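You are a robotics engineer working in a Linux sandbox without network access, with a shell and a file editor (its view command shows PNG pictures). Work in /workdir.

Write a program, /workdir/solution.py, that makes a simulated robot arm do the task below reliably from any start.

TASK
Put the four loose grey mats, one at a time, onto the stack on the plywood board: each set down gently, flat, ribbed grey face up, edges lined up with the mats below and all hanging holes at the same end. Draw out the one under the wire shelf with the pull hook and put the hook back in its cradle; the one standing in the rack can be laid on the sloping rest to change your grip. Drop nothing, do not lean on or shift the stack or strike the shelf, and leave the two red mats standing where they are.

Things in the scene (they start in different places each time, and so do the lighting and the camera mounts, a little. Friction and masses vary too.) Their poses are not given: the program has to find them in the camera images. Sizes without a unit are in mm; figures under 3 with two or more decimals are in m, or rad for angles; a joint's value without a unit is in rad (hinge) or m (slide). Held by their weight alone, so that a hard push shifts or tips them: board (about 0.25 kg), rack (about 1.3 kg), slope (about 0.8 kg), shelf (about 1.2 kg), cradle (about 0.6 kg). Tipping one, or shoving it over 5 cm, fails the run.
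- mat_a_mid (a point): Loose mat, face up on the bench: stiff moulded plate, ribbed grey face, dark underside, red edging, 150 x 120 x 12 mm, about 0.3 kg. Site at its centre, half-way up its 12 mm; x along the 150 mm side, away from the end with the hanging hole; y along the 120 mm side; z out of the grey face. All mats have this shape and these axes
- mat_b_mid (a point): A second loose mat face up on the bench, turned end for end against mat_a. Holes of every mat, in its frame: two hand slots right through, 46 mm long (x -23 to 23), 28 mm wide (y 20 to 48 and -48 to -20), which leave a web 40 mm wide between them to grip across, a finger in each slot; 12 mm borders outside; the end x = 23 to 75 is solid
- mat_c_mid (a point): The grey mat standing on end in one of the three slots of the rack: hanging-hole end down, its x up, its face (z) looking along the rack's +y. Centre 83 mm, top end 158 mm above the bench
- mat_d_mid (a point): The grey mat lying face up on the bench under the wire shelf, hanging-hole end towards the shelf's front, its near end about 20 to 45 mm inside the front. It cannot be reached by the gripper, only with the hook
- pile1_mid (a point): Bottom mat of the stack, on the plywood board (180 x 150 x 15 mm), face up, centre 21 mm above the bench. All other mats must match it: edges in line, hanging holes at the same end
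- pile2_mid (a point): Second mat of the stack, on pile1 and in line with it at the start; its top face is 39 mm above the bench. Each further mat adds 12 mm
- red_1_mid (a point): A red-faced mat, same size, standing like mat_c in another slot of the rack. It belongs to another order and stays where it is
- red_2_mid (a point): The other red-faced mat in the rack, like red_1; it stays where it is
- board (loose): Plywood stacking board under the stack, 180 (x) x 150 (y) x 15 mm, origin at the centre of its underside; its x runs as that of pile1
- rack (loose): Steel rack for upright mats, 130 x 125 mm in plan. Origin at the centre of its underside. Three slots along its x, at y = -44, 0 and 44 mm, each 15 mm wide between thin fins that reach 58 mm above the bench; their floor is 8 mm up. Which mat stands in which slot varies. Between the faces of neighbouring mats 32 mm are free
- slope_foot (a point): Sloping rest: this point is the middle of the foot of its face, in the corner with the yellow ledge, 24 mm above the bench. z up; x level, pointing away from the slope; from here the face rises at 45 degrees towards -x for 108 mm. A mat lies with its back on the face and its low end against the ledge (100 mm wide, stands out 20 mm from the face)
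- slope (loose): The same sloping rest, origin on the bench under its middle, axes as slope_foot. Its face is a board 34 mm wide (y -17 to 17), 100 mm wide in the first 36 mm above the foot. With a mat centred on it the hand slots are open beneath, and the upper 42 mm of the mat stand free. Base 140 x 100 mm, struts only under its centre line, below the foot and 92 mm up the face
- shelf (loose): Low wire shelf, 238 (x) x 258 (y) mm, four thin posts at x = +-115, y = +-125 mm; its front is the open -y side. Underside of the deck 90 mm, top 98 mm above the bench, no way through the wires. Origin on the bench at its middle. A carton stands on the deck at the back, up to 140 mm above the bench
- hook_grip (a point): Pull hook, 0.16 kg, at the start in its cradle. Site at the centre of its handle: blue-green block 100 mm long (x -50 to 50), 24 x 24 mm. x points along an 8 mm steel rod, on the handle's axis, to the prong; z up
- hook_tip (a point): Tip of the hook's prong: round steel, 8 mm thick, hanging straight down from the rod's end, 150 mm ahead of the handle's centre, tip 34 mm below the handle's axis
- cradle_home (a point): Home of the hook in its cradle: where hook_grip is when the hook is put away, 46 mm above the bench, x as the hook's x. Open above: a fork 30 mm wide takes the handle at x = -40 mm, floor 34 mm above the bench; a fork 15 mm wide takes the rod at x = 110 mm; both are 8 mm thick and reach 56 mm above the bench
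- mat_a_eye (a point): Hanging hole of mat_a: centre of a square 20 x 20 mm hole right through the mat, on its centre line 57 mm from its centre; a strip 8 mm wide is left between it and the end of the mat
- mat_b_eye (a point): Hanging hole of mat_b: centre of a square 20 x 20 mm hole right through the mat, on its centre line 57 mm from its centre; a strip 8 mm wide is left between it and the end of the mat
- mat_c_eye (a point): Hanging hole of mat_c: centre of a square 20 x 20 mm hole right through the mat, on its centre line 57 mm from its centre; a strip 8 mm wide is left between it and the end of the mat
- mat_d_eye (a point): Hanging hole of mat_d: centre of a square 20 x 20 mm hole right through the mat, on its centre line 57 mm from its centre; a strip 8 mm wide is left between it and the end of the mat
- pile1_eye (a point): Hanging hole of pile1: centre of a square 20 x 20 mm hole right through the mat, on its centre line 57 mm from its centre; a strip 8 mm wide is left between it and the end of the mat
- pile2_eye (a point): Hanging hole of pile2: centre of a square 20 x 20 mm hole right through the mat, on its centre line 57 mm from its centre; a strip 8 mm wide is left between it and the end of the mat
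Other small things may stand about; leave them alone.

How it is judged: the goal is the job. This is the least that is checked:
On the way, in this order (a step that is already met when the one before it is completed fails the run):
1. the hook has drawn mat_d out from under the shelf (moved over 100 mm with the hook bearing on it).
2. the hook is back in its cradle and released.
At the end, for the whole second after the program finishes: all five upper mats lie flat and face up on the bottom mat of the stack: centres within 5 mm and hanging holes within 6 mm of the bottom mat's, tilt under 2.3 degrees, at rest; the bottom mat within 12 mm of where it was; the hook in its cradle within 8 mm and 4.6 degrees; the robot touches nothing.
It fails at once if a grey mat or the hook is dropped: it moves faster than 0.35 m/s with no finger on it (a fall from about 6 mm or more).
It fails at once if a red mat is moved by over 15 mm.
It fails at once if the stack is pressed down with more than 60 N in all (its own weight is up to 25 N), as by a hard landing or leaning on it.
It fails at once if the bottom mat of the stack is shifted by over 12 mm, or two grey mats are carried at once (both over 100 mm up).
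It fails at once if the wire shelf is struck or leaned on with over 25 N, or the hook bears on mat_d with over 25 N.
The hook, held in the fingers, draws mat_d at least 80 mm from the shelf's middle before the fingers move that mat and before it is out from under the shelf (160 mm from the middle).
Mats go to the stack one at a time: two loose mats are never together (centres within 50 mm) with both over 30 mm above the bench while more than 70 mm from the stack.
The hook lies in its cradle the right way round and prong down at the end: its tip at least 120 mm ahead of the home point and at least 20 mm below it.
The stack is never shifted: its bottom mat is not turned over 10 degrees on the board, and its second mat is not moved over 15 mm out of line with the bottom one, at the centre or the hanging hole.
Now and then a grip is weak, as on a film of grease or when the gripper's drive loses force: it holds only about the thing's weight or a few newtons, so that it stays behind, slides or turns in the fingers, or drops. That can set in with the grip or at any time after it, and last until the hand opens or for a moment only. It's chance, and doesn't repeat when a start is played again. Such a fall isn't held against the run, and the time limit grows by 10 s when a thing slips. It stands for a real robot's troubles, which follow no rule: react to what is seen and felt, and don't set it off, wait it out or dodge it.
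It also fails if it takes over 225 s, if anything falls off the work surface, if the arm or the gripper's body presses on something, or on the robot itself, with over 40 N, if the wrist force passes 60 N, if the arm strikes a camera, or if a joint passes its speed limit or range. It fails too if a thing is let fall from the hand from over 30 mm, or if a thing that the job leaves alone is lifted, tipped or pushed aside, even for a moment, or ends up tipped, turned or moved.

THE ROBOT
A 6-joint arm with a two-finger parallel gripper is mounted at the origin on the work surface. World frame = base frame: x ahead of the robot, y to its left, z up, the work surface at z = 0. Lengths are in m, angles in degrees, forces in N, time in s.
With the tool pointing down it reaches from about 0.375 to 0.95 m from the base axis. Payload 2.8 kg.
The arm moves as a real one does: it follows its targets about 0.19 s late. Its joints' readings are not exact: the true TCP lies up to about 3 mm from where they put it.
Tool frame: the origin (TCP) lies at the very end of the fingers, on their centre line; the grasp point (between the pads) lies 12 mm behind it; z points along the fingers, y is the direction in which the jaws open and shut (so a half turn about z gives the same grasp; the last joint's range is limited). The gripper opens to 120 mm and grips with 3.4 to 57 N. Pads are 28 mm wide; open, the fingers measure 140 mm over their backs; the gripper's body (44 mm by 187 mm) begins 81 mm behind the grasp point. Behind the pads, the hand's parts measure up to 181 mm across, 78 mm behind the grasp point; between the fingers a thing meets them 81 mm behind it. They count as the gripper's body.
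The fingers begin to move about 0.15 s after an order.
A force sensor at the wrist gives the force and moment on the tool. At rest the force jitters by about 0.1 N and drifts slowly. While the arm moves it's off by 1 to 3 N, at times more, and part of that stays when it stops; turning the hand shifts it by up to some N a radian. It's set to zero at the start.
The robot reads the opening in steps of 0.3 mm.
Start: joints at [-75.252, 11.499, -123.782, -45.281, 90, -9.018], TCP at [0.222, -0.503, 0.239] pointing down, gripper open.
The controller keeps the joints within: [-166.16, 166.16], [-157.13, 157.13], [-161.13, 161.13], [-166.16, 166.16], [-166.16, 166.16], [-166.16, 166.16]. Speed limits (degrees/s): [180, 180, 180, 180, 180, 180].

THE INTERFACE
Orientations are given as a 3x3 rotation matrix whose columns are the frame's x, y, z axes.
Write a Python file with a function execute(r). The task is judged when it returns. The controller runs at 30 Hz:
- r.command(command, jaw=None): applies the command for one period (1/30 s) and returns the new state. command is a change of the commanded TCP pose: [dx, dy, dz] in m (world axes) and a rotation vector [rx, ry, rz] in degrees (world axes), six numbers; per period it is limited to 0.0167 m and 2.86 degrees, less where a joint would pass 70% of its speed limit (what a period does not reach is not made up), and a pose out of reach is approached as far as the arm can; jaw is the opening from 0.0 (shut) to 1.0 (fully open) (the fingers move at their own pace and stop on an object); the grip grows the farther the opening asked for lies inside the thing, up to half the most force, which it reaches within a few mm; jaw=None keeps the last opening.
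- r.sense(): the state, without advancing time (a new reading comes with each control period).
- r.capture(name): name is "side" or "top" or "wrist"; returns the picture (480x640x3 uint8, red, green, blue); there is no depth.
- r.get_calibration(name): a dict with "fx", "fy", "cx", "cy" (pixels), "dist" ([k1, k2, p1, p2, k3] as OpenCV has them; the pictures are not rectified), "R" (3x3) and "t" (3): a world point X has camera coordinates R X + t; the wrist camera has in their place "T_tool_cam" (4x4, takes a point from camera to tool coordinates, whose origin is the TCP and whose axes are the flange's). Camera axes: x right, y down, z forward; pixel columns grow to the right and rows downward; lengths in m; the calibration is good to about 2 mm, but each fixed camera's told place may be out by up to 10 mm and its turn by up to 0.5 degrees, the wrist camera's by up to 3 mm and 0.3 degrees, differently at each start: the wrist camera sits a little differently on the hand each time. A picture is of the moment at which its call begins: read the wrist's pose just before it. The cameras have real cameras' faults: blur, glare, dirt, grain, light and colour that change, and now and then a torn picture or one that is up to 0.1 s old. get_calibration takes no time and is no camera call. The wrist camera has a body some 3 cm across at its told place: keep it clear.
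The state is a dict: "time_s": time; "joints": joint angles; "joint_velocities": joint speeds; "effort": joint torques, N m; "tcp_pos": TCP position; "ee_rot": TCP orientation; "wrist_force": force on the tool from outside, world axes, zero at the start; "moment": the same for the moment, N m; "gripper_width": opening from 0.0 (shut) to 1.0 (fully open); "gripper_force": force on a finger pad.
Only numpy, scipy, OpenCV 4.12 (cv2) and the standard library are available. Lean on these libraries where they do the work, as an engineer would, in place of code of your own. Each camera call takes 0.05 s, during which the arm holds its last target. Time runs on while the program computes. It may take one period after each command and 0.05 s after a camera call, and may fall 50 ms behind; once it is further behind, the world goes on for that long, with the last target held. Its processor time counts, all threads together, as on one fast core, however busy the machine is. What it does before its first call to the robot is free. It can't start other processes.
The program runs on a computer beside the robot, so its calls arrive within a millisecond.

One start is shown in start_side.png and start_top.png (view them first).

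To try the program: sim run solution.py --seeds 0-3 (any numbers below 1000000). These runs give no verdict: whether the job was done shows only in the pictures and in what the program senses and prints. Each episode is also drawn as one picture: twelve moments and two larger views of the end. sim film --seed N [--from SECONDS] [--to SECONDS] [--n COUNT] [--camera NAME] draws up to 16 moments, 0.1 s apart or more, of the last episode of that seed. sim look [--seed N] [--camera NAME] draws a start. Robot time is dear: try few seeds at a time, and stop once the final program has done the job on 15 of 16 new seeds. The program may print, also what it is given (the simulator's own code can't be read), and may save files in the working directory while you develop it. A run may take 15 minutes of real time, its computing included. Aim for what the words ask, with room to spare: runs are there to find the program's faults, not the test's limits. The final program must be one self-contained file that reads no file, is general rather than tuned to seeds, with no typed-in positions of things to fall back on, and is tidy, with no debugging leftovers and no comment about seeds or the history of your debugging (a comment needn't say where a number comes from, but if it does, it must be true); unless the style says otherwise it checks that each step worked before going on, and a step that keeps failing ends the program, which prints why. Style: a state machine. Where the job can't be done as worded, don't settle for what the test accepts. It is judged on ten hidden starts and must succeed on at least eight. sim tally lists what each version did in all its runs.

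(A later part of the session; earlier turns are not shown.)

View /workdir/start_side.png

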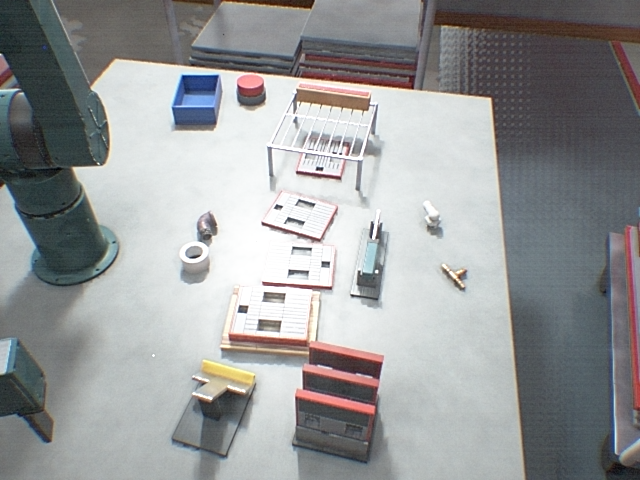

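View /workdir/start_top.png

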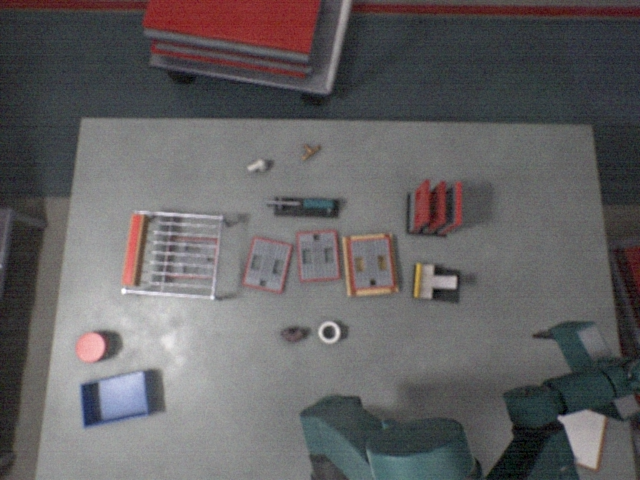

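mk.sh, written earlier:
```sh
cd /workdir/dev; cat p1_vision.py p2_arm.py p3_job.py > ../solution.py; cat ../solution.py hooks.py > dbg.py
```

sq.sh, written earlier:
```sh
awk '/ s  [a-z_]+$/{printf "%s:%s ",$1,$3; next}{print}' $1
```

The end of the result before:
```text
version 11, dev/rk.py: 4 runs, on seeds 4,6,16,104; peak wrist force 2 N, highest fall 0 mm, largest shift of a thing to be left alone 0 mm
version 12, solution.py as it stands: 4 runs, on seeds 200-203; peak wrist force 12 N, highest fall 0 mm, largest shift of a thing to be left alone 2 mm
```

```bash
cd /workdir && sim film --seed 202 --from 56 --to 68 --n 16 --camera wrist
```

```text
picture: /workdir/pics/part_3_202.png
```

View /workdir/pics/part_3_202.png

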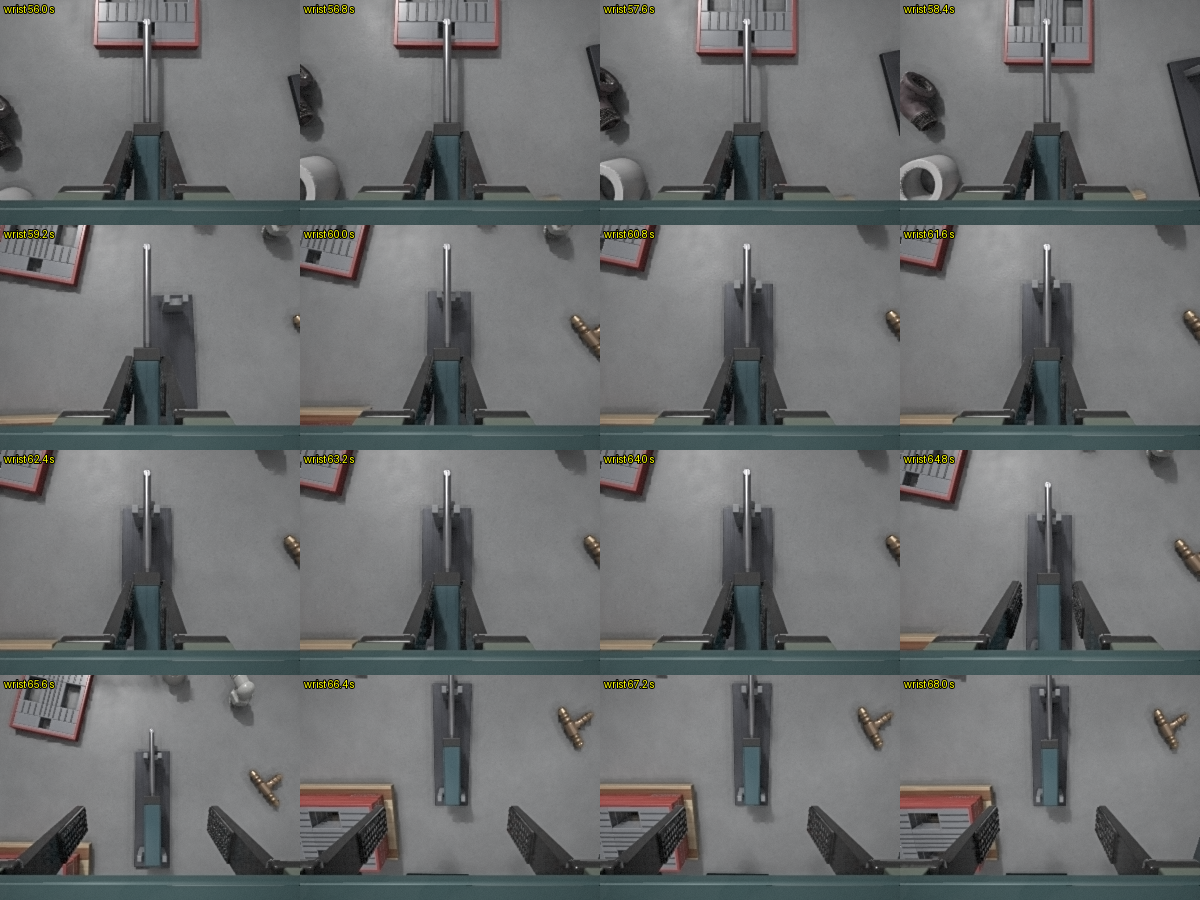

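```bash
cd /workdir && sim run solution.py --seeds 204-209 > dev/out2.txt 2>&1; sh dev/sq.sh dev/out2.txt; sim tally | tail -1
```

```text
seed 204: ran (112.98 s, 1.23 s of it while the program computed)
  peaks (forces smoothed over 0.04 s; joint_speed as a share of its limit): {'wrist_N': 8.56, 'joint_speed': 0.59}
  printed:
0.0:survey 0.0:calibrate 9.0:measure_bench_mats 11.0:choose 11.0:grip_mat 17.3:lift_mat 18.5:stack_mat 22.6:check_stack               out of line by 1.6 mm
23.8:choose 23.8:grip_mat 29.5:lift_mat 33.5:stack_mat 37.7:check_stack               out of line by 0.3 mm
39.0:choose 39.0:measure_shelf_mat 42.0:grip_hook 47.7:draw_mat 56.6:return_hook 63.0:check_cradle 64.6:check_draw 66.4:grip_mat 69.8:lift_mat 73.0:stack_mat 77.3:check_stack               out of line by 0.3 mm
78.5:choose 78.5:measure_slope 80.0:measure_rack 83.1:grip_racked_mat 87.6:lift_from_rack 90.4:lay_on_slope 97.5:grip_mat 102.7:lift_mat 105.1:stack_mat 109.7:check_stack               out of line by 0.4 mm
111.0:choose 111.0:finish     done: four mats stacked, hook in its cradle
seed 205: ran (127.66 s, 1.06 s of it while the program computed)
  peaks (forces smoothed over 0.04 s; joint_speed as a share of its limit): {'wrist_N': 8.5, 'joint_speed': 0.6}
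  printed:
0.0:survey 0.0:calibrate 9.0:measure_bench_mats 10.9:choose 10.9:grip_mat 16.9:lift_mat               the mat gives in the fingers
20.4:grip_mat 23.7:lift_mat 24.8:stack_mat 28.9:check_stack               out of line by 1.3 mm
30.1:choose 30.1:grip_mat 34.4:lift_mat 35.6:turn_mat 39.5:grip_mat 45.1:lift_mat 48.4:stack_mat 52.9:check_stack               out of line by 0.7 mm
54.2:choose 54.2:measure_shelf_mat 57.2:grip_hook 62.9:draw_mat 71.3:return_hook 77.3:check_cradle 78.7:check_draw 80.2:grip_mat 83.6:lift_mat 87.1:stack_mat 91.8:check_stack               out of line by 0.4 mm
93.1:choose 93.1:measure_slope 94.5:measure_rack 97.7:grip_racked_mat 102.2:lift_from_rack 105.0:lay_on_slope 112.2:grip_mat 117.2:lift_mat 119.7:stack_mat 124.4:check_stack               out of line by 0.2 mm
125.7:choose 125.7:finish     done: four mats stacked, hook in its cradle
seed 206: ran (121.51 s, 1.39 s of it while the program computed)
  peaks (forces smoothed over 0.04 s; joint_speed as a share of its limit): {'wrist_N': 8.6, 'joint_speed': 0.6}
  printed:
0.0:survey 0.0:calibrate 8.8:measure_bench_mats 10.7:choose 10.7:grip_mat 16.9:lift_mat 18.1:stack_mat 22.2:check_stack               out of line by 1.2 mm
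23.4:choose 23.4:grip_mat 27.6:lift_mat 31.7:stack_mat 36.1:check_stack               out of line by 0.3 mm
37.3:choose 37.3:measure_shelf_mat 42.5:grip_hook 48.2:draw_mat 56.8:return_hook 62.9:check_cradle 64.2:check_draw 65.8:grip_mat 68.9:lift_mat               slipped
69.3:find_lost_mat 73.3:remeasure_stack 73.3:grip_mat 77.9:lift_mat 81.1:stack_mat 85.4:check_stack               out of line by 0.3 mm
86.7:choose 86.7:measure_slope 88.2:measure_rack 91.4:grip_racked_mat 96.0:lift_from_rack 98.8:lay_on_slope 105.9:grip_mat 111.0:lift_mat 113.5:stack_mat 118.3:check_stack               out of line by 0.4 mm
119.5:choose 119.5:finish     done: four mats stacked, hook in its cradle
seed 207: ran (112.6 s, 1.28 s of it while the program computed)
  peaks (forces smoothed over 0.04 s; joint_speed as a share of its limit): {'wrist_N': 8.23, 'joint_speed': 0.61}
  printed:
0.0:survey 0.0:calibrate 9.0:measure_bench_mats 10.9:choose 10.9:grip_mat 16.9:lift_mat 18.0:stack_mat 22.1:check_stack               out of line by 1.4 mm
23.4:choose 23.4:grip_mat 27.6:lift_mat 31.7:stack_mat 35.9:check_stack               out of line by 0.5 mm
37.2:choose 37.2:measure_shelf_mat 42.2:grip_hook 48.0:draw_mat 57.2:return_hook 63.5:check_cradle 64.9:check_draw 66.6:grip_mat 69.7:lift_mat 72.6:stack_mat 77.0:check_stack               out of line by 0.2 mm
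78.3:choose 78.3:measure_slope 79.7:measure_rack 82.9:grip_racked_mat 87.3:lift_from_rack 90.1:lay_on_slope 97.2:grip_mat 102.3:lift_mat 104.9:stack_mat 109.3:check_stack               out of line by 0.5 mm
110.6:choose 110.6:finish     done: four mats stacked, hook in its cradle
seed 208: ran (112.6 s, 1.45 s of it while the program computed)
  peaks (forces smoothed over 0.04 s; joint_speed as a share of its limit): {'wrist_N': 8.76, 'joint_speed': 0.57}
  printed:
0.0:survey 0.0:calibrate 9.3:measure_bench_mats 11.4:choose 11.4:grip_mat 17.3:lift_mat 18.5:stack_mat 22.5:check_stack               out of line by 1.4 mm
23.8:choose 23.8:grip_mat 28.0:lift_mat 32.0:stack_mat 36.3:check_stack               out of line by 0.6 mm
37.6:choose 37.6:measure_shelf_mat 42.8:grip_hook 48.4:draw_mat 56.9:return_hook 62.8:check_cradle 64.3:check_draw 65.8:grip_mat 68.9:lift_mat 72.1:stack_mat 76.4:check_stack               out of line by 0.5 mm
77.7:choose 77.7:measure_slope 79.1:measure_rack 82.3:grip_racked_mat 86.7:lift_from_rack 89.5:lay_on_slope 96.6:grip_mat 101.7:lift_mat 104.3:stack_mat 109.4:check_stack               out of line by 0.6 mm
110.6:choose 110.6:finish     done: four mats stacked, hook in its cradle
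seed 209: ran (120.46 s, 1.39 s of it while the program computed)
  peaks (forces smoothed over 0.04 s; joint_speed as a share of its limit): {'wrist_N': 8.77, 'joint_speed': 0.57}
  printed:
0.0:survey 0.0:calibrate 9.2:measure_bench_mats 11.3:choose 11.3:grip_mat 17.1:lift_mat 18.2:stack_mat 22.9:check_stack               out of line by 1.4 mm
24.2:choose 24.2:grip_mat 28.0:lift_mat 29.2:turn_mat 33.2:grip_mat 38.8:lift_mat 42.1:stack_mat 46.5:check_stack               out of line by 0.5 mm
47.8:choose 47.8:measure_shelf_mat 50.7:grip_hook 56.5:draw_mat 65.3:return_hook 70.9:check_cradle 72.3:check_draw 74.0:grip_mat 77.3:lift_mat 80.5:stack_mat 84.9:check_stack               out of line by 0.2 mm
86.2:choose 86.2:measure_slope 87.6:measure_rack 90.7:grip_racked_mat 95.2:lift_from_rack 98.0:lay_on_slope 105.1:grip_mat 110.2:lift_mat 112.6:stack_mat 117.3:check_stack               out of line by 0.6 mm
118.5:choose 118.5:finish     done: four mats stacked, hook in its cradle
seed 204 drawn, picture: /workdir/pics/film_56_204.png
seed 205 drawn, picture: /workdir/pics/film_56_205.png
seed 206 drawn, picture: /workdir/pics/film_56_206.png
seed 207 drawn, picture: /workdir/pics/film_56_207.png
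seed 208 drawn, picture: /workdir/pics/film_56_208.png
seed 209 drawn, picture: /workdir/pics/film_56_209.png
6 run
version 12, solution.py as it stands: 10 runs, on seeds 200-209; peak wrist force 12 N, highest fall 0 mm, largest shift of a thing to be left alone 2 mm
```

```bash
cd /workdir && sim film --seed 206 --from 67 --to 82 --n 16 --camera wrist; sim run solution.py --seeds 210-215 > dev/out3.txt 2>&1; sh dev/sq.sh dev/out3.txt; sim tally | tail -1
```

```text
picture: /workdir/pics/part_4_206.png
seed 210: ran (112.98 s, 0.83 s of it while the program computed)
  peaks (forces smoothed over 0.04 s; joint_speed as a share of its limit): {'wrist_N': 8.29, 'joint_speed': 0.59}
  printed:
0.0:survey 0.0:calibrate 8.7:measure_bench_mats 10.7:choose 10.7:grip_mat 16.7:lift_mat 17.8:stack_mat 21.8:check_stack               out of line by 1.2 mm
23.1:choose 23.1:grip_mat 27.3:lift_mat 31.4:stack_mat 35.6:check_stack               out of line by 0.7 mm
36.9:choose 36.9:measure_shelf_mat 41.9:grip_hook 47.8:draw_mat 56.8:return_hook 63.1:check_cradle 64.5:check_draw 66.3:grip_mat 69.6:lift_mat 72.6:stack_mat 76.8:check_stack               out of line by 0.4 mm
78.1:choose 78.1:measure_slope 79.7:measure_rack 82.7:grip_racked_mat 87.2:lift_from_rack 90.0:lay_on_slope 97.1:grip_mat 102.3:lift_mat 104.7:stack_mat 109.7:check_stack               out of line by 0.1 mm
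111.0:choose 111.0:finish     done: four mats stacked, hook in its cradle
seed 211: ran (112.3 s, 1.02 s of it while the program computed)
  peaks (forces smoothed over 0.04 s; joint_speed as a share of its limit): {'wrist_N': 8.25, 'joint_speed': 0.61}
  printed:
0.0:survey 0.0:calibrate 8.9:measure_bench_mats 10.7:choose 10.7:grip_mat 16.6:lift_mat 17.8:stack_mat 21.8:check_stack               out of line by 1.3 mm
23.1:choose 23.1:grip_mat 27.4:lift_mat 31.5:stack_mat 35.8:check_stack               out of line by 0.7 mm
37.0:choose 37.0:measure_shelf_mat 42.1:grip_hook 47.9:draw_mat 56.8:return_hook 63.1:check_cradle 64.5:check_draw 66.2:grip_mat 69.3:lift_mat 72.4:stack_mat 76.7:check_stack               out of line by 0.3 mm
78.0:choose 78.0:measure_slope 79.4:measure_rack 82.5:grip_racked_mat 86.9:lift_from_rack 89.7:lay_on_slope 96.9:grip_mat 102.0:lift_mat 104.6:stack_mat 109.1:check_stack               out of line by 0.9 mm
110.3:choose 110.3:finish     done: four mats stacked, hook in its cradle
seed 212: ran (48.48 s, 1.53 s of it while the program computed)
  peaks (forces smoothed over 0.04 s; joint_speed as a share of its limit): {'wrist_N': 1.95, 'joint_speed': 0.43}
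  printed:
0.0:survey 0.0:calibrate 8.9:calibrate 16.5:calibrate 24.1:calibrate 31.8:calibrate 39.4:calibrate 47.0:calibrate     stopped: step 'calibrate' keeps failing
seed 213: ran (117.4 s, 0.97 s of it while the program computed)
  peaks (forces smoothed over 0.04 s; joint_speed as a share of its limit): {'wrist_N': 8.92, 'joint_speed': 0.6}
  printed:
0.0:survey 0.0:calibrate 8.9:measure_bench_mats 10.9:choose 10.9:grip_mat 16.8:lift_mat 21.0:stack_mat 25.4:check_stack               out of line by 1.3 mm
26.7:choose 26.7:grip_mat 32.4:lift_mat 33.6:stack_mat 38.4:check_stack               out of line by 0.6 mm
39.7:choose 39.7:measure_shelf_mat 42.8:grip_hook 48.7:draw_mat 57.7:return_hook 64.2:check_cradle 65.5:check_draw 67.2:grip_mat 70.7:lift_mat 73.6:stack_mat 78.1:check_stack               out of line by 0.4 mm
79.4:choose 79.4:measure_slope 80.8:measure_rack 83.9:grip_racked_mat 88.3:lift_from_rack 91.1:lay_on_slope               the mat gives in the fingers
101.6:grip_mat 106.7:lift_mat 109.2:stack_mat 114.1:check_stack               out of line by 0.4 mm
115.4:choose 115.4:finish     done: four mats stacked, hook in its cradle
seed 214: ran (112.9 s, 1.47 s of it while the program computed)
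  peaks (forces smoothed over 0.04 s; joint_speed as a share of its limit): {'wrist_N': 8.91, 'joint_speed': 0.64}
  printed:
0.0:survey 0.0:calibrate 8.9:measure_bench_mats 10.9:choose 10.9:grip_mat 16.9:lift_mat 20.9:stack_mat 25.3:check_stack               out of line by 0.8 mm
26.6:choose 26.6:grip_mat 32.2:lift_mat 33.4:stack_mat 38.2:check_stack               out of line by 1.1 mm
39.4:choose 39.4:measure_shelf_mat 42.5:grip_hook 48.3:draw_mat 57.2:return_hook 63.4:check_cradle 64.7:check_draw 66.5:grip_mat 70.0:lift_mat 73.0:stack_mat 77.9:check_stack               out of line by 0.5 mm
79.3:choose 79.3:measure_slope 80.7:measure_rack 86.0:measure_rack 91.1:measure_rack 96.2:measure_rack 101.4:measure_rack 106.4:measure_rack 111.5:measure_rack     stopped: step 'measure_rack' keeps failing
seed 215: ran (114.24 s, 1.12 s of it while the program computed)
  peaks (forces smoothed over 0.04 s; joint_speed as a share of its limit): {'wrist_N': 8.4, 'joint_speed': 0.58}
  printed:
0.0:survey 0.0:calibrate 8.9:measure_bench_mats 11.0:choose 11.0:grip_mat 17.0:lift_mat 21.0:stack_mat 25.3:check_stack               out of line by 1.4 mm
26.6:choose 26.6:grip_mat 32.3:lift_mat 33.5:stack_mat 38.3:check_stack               out of line by 0.6 mm
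39.5:choose 39.5:measure_shelf_mat 42.7:grip_hook 48.4:draw_mat 57.1:return_hook 63.3:check_cradle 64.8:check_draw 66.3:grip_mat 69.7:lift_mat 72.8:stack_mat 77.1:check_stack               out of line by 0.2 mm
78.4:choose 78.4:measure_slope 79.9:measure_rack 83.0:grip_racked_mat 87.4:lift_from_rack 90.3:lay_on_slope 97.4:grip_mat 102.6:lift_mat 105.2:stack_mat 111.1:check_stack               out of line by 0.4 mm
112.3:choose 112.3:finish     done: four mats stacked, hook in its cradle
seed 210 drawn, picture: /workdir/pics/film_62_210.png
seed 211 drawn, picture: /workdir/pics/film_62_211.png
seed 212 drawn, picture: /workdir/pics/film_62_212.png
seed 213 drawn, picture: /workdir/pics/film_62_213.png
seed 214 drawn, picture: /workdir/pics/film_62_214.png
seed 215 drawn, picture: /workdir/pics/film_62_215.png
6 run
version 12, solution.py as it stands: 16 runs, on seeds 200-215; peak wrist force 12 N, highest fall 0 mm, largest shift of a thing to be left alone 2 mm
```

View /workdir/pics/film_62_212.png

View /workdir/pics/film_62_214.png

View /workdir/pics/part_4_206.png

```bash
cd /workdir && cat dev/hooks.py dev/mk.sh dev/t4.py dev/rv.py; tail -40 dev/rk.py; ls dev; sim film --seed 213 --from 90 --to 103 --n 16 --camera wrist
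```

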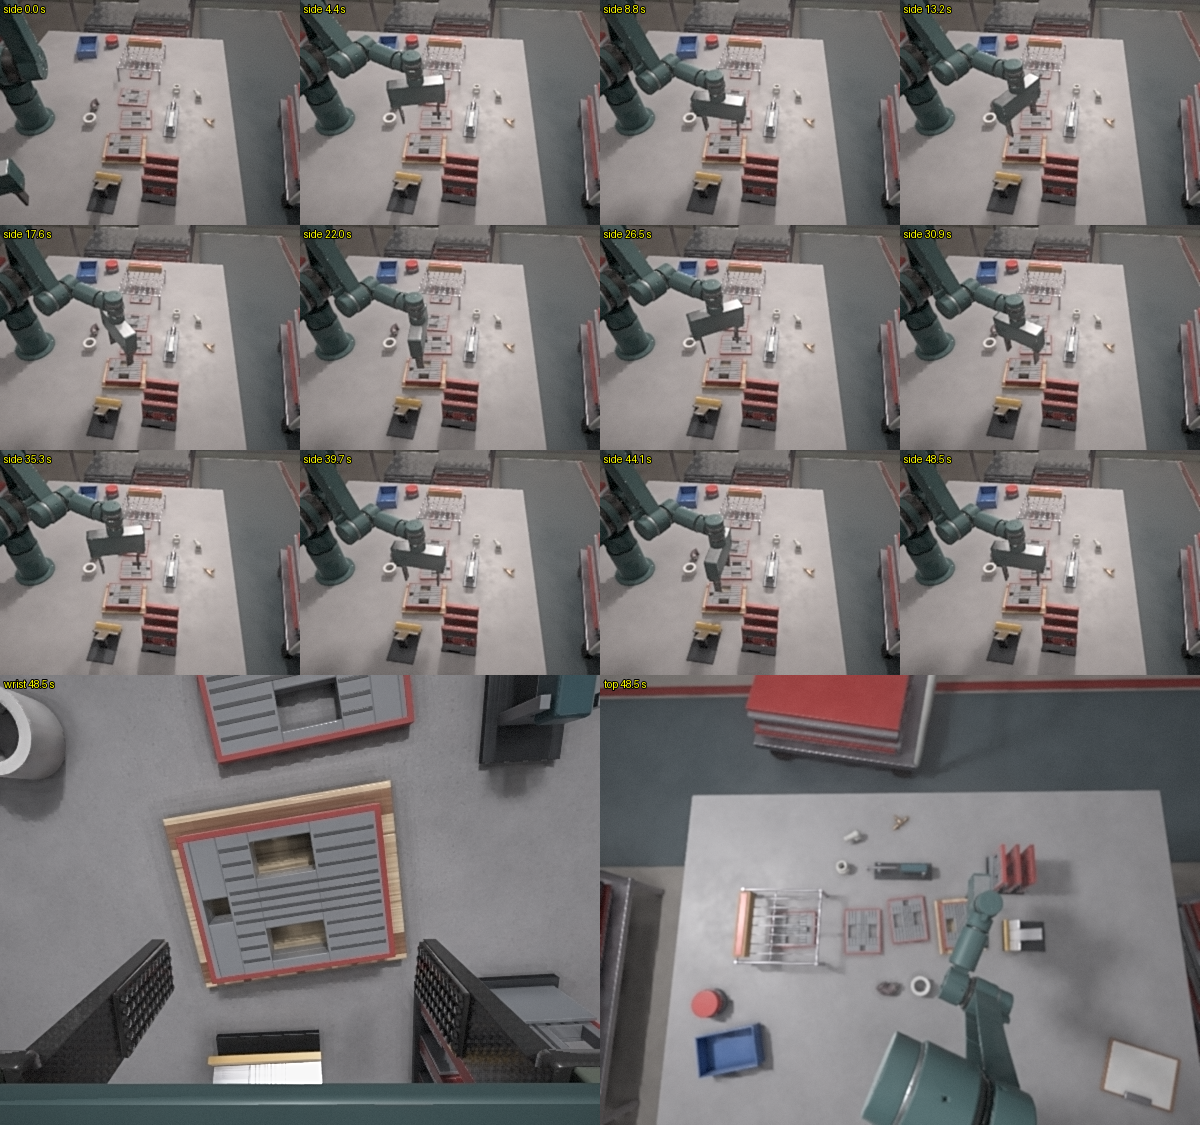

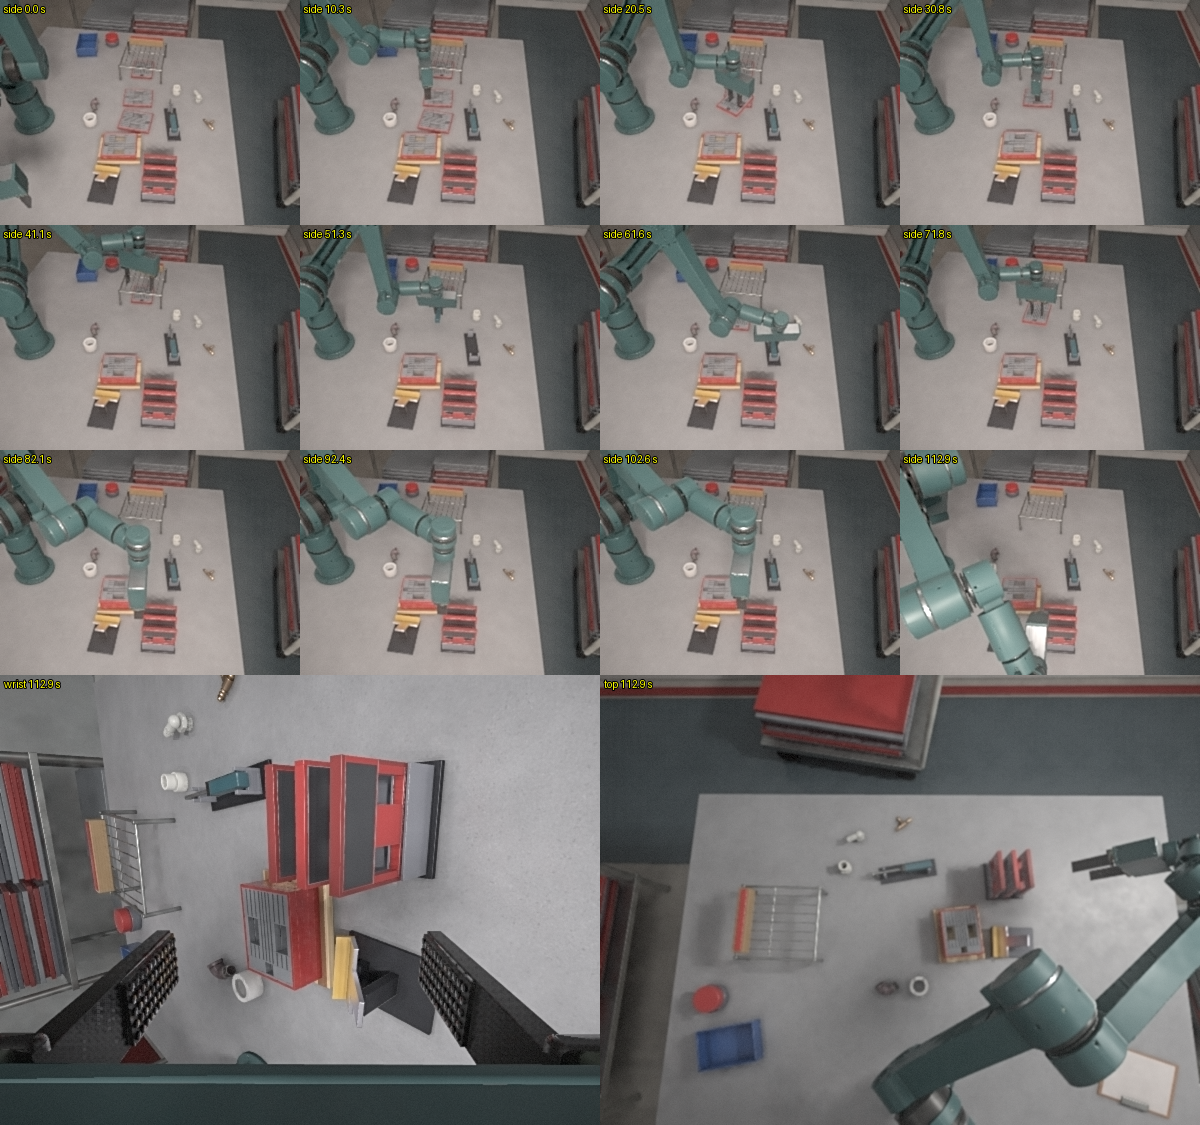

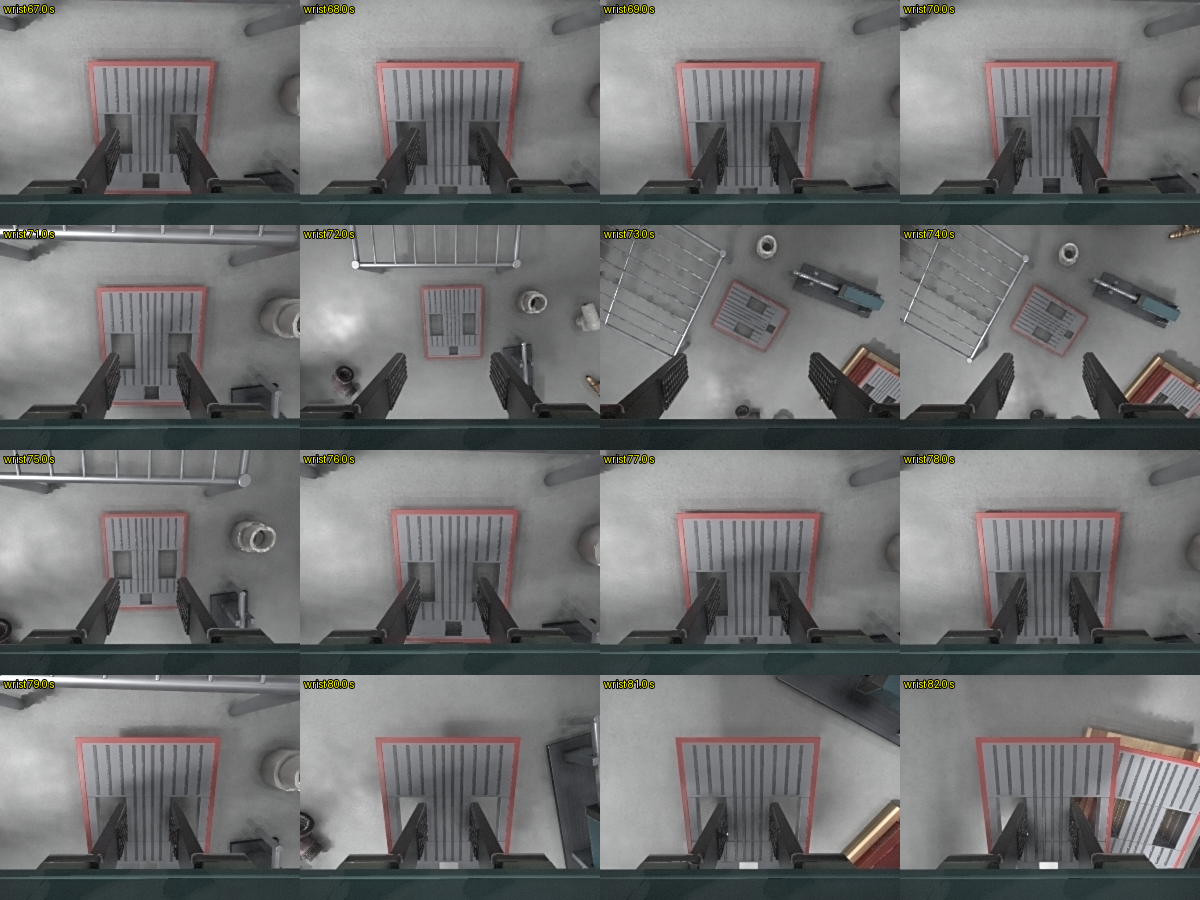

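```text


# ---- dev harness
import pickle, os, traceback, time as _t
_exec=execute
def execute(r):
    np.set_printoptions(precision=2,suppress=True,linewidth=200)
    shots=[];log=[];cur={'n':''};jobs=[]
    cal={n:r.get_calibration(n) for n in ['side','top','wrist']}
    class R:
        def __getattr__(s,k): return getattr(r,k)
        def command(s,c,jaw=None):
            if 'inject' in globals(): jaw=inject(jobs[0],cur,jaw)
            st=r.command(c,jaw);a=jobs[0].arm
            log.append((cur['n'],st,a.goal,jaw));return st
        def capture(s,n):
            st=r.sense();im=r.capture(n);j=jobs[0]
            shots.append((n,cur['n'],st,im,{k:v for k,v in vars(j).items() if isinstance(v,np.ndarray)},j.arm.mount,j.arm.height_error));return im
    oi=Job.__init__
    def ini(s,rb): oi(s,rb);jobs.append(s)
    Job.__init__=ini
    op=print
    def pr(*a):
        if ' s  ' in str(a[0]): cur['n']=a[0].split()[-1];cur['t']=jobs[0].arm.time
        op(*a)
    globals()['print']=pr
    try: _exec(R())
    except Exception: op(traceback.format_exc())
    finally:
        key='%d'%int(abs(cal['top']['t'][0])*1e5)
        op('LOG',key,'mount',(jobs[0].arm.mount-cal['wrist']['T_tool_cam'])[:3,3]*1e3,'h',jobs[0].arm.height_error*1e3)
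        shots=[x[:3]+(cv2.imencode('.webp' if 0 else '.jpg',x[3],[cv2.IMWRITE_JPEG_QUALITY,99,cv2.IMWRITE_JPEG_SAMPLING_FACTOR,cv2.IMWRITE_JPEG_SAMPLING_FACTOR_444])[1],)+x[4:] for x in shots]
        pickle.dump((cal,log,shots),open('/workdir/dev/run_%s.pkl'%key,'wb'))
cd /workdir/dev; cat p1_vision.py p2_arm.py p3_job.py > ../solution.py; cat ../solution.py hooks.py > dbg.py
import sys,pickle
sys.path.insert(0,'..')
from solution import *
from mont import mont
np.set_printoptions(precision=2,suppress=True,linewidth=200)
def load(k):
    cal,log,shots=pickle.load(open('run_%s.pkl'%k,'rb'));c=Camera(cal['wrist']);V=[]
    for n,name,s,im,d,m,h in shots:
        if n!='wrist':continue
        if im.ndim<3: im=cv2.imdecode(im,1)
        v=View(c,im,m,pose(s['tcp_pos']+h*Z,s['ee_rot']),hand_mask(c.K,m,s['gripper_width']*.12));v.im=cv2.remap(im,*c.maps,1);v.name=name;v.d=d;v.s=s;v.t=s['time_s'];V.append(v)
    return V
def draw(v,model,T,im=None):
    im=(v.im*(0.6+0.4*v.clear[...,None])).astype('u1') if im is None else im
    for p in v.project(apply(T,model.points)): cv2.circle(im,tuple(np.round(p*8).astype(int)),6,(0,255,0),-1,8,3)
    return im
def fm(T): return np.r_[T[:3,3]*1e3,Rotation.from_matrix(T[:3,:3]).as_rotvec(degrees=True)]
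if __name__=='__main__':
  I=[]
  for k in sys.argv[1:]:
   for v in load(k):
    if v.name in('grip_hook','draw_mat','return_hook') and v.s['gripper_width']<.25:
        T=v.carrier@np.linalg.inv(HOOK_GRIP)
        v.clear[:430]=1
        F=fit([v],HANDLE_EDGES,T,(0,1,2,4,5));print(v.name,fm(np.linalg.inv(T)@F.pose),F.support)
        I.append(cv2.resize(draw(v,HANDLE_EDGES,F.pose)[:,220:420],None,fx=2,fy=2))
  mont(I,'a.png',4)
import pickle,sys,numpy as np,cv2
from mont import mont
np.set_printoptions(precision=1,suppress=True,linewidth=200)
cal,log,shots=pickle.load(open('run_%s.pkl'%sys.argv[1],'rb'))
if sys.argv[2]=='pics':
    t0,t1=map(float,sys.argv[3:5]);I=[]
    for s in shots:
        if t0<=s[2]['time_s']<=t1:
            im=s[3].copy() if s[3].ndim==3 else cv2.imdecode(s[3],1);cv2.putText(im,'%s %.1f'%(s[1],s[2]['time_s']),(5,470),0,.8,(255,255,0),2);I.append(im)
    mont(I,'a.png',*((3,1) if len(I)<=9 else (4,.75) if len(I)<=20 else (6,.5)))
elif sys.argv[2]=='log':
    t0,t1,k=map(float,sys.argv[3:6])
    for n,s,g,j in [x for x in log if t0<=x[1]['time_s']<=t1][::int(k)]:
        print('%.2f'%s['time_s'],n,s['tcp_pos']*1e3,(s['tcp_pos']-g[:3,3])*1e3,'F',s['wrist_force'],'M',np.round(s['moment']*100),'w %.1f %.1f f %.1f'%(j*120,s['gripper_width']*120,s['gripper_force']))
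else:
    import itertools
    for n,G in itertools.groupby(log,lambda x:x[0]):
        G=list(G);F=np.array([x[1]['wrist_force'] for x in G]);i=np.argmax(np.linalg.norm(F,axis=1))
        print(n,'%.1f'%G[i][1]['time_s'],F[i],'j6 %.0f'%max(abs(x[1]['joints'][5]) for x in G))

    def lay_on_slope(self):
        """Tips the mat back and lets it down on the sloping rest, first on the face, then on the ledge."""
        arm, slope = self.arm, self.slope
        up, out = slope[:3, :3] @ SLOPE_UP, slope[:3, :3] @ SLOPE_OUT
        resting = self.slope_place
        self.carry(pose((*slope[:2, 3], self.carried[2, 3]), slope[:3, :3] @ np.column_stack([Z, -Y, X])))
        self.carry(shifted(resting, 14 * MM * out + 26 * MM * up), 0.2,
                   pivot=apply(self.held, -MAT_LENGTH / 2 * X))
        margin = 5 * MM if self.end_grip_is_firm() else 26 * MM
        self.carry(shifted(resting, 3 * MM * out + margin * up), speed=0.05, limit=8)
        arm.settle()
        if not (arm.touch(-out, 12 * MM, force=1.5) and arm.touch(-up, margin + 9 * MM, force=1.8)):
            raise Slipped
        self.mat = resting
        arm.open_to(END_OPENING)
        arm.move_by(45 * MM * up, speed=0.12)
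        arm.rise_to(0.19)
        return self.grip_mat


def execute(r):
    cv2.setNumThreads(1)
    try:
        Job(r).run()
        print("done: four mats stacked, hook in its cradle")
    except Failure as failure:
        print(f"stopped: {failure}")

def execute(r):
    import pickle
    j=Job(r);j.survey();arm=j.arm;yaw=easier_yaw(j.rack)
    j.travel(arm.camera_over(j.rack[:3,3],.265,yaw,ahead=.025),HIGH);arm.wait(.5)
    rough=search(arm.look(), rack_pattern, j.rack[:3, 3], 0.09, 2 * MM, range(0, 180, 3))[0]
    rack=turned_towards(rough,1,Y);yaw=easier_yaw(rack);out=[]
    for a in (27,38,47):
        swing = rack @ pose(orientation=rotation(-a * X)) @ np.linalg.inv(rack)
        arm.move(swing @ arm.camera_over(rack[:3, 3], .255, yaw, ahead=0.025));v=arm.look()
        mats = [rack @ pose((0, slot * RACK_PITCH, -MAT_LENGTH / 2), RACKED) for slot in (-1, 0, 1)]
        print(a,*[np.round([np.percentile(v.patch(T,RED,xs,range(-48,49,2),6),q) for T in mats],2) for xs,q in ((range(48,62,2),50),(range(56,65,2),50),(range(56,65,2),75))],np.round(arm.pose[:3,3],3))
a.png
an.py
b.png
c.png
dbg.py
hooks.py
inj.sh
inj_A.py
inj_B.py
inj_C.py
kin.py
m_side.png
m_top.png
mk.sh
mont.py
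oB.txt
oC.txt
out.txt
out2.txt
out3.txt
out_A.txt
out_B.txt
out_C.txt
p1_vision.py
p2_arm.py
p3_job.py
p_side.png
p_top.png
p_wrist.png
probe.py
rect.py
rk.py
run_5290.pkl
run_5892.pkl
run_7628.pkl
run_7749.pkl
run_7864.pkl
run_8288.pkl
rv.py
salv.py
snap.py
snap_00_8291.pkl
snap_01_6435.pkl
snap_02_4496.pkl
snap_03_4742.pkl
snap_04_8470.pkl
snap_05_1766.pkl
snap_06_7908.pkl
snap_07_5495.pkl
snap_08_6380.pkl
snap_09_4536.pkl
snap_10_7406.pkl
snap_11_6996.pkl
snap_12_4594.pkl
snap_13_5496.pkl
snap_14_8510.pkl
snap_15_7763.pkl
snap_16_7061.pkl
snap_17_6581.pkl
snap_18_8413.pkl
snap_19_9673.pkl
sq.sh
survey.py
sv0.pkl
sv1.pkl
sv2.pkl
t1.py
t10.py
t11.py
t2.py
t3.py
t4.py
t5.py
t6.py
t7.py
t8.py
t9.py
picture: /workdir/pics/part_5_213.png
```

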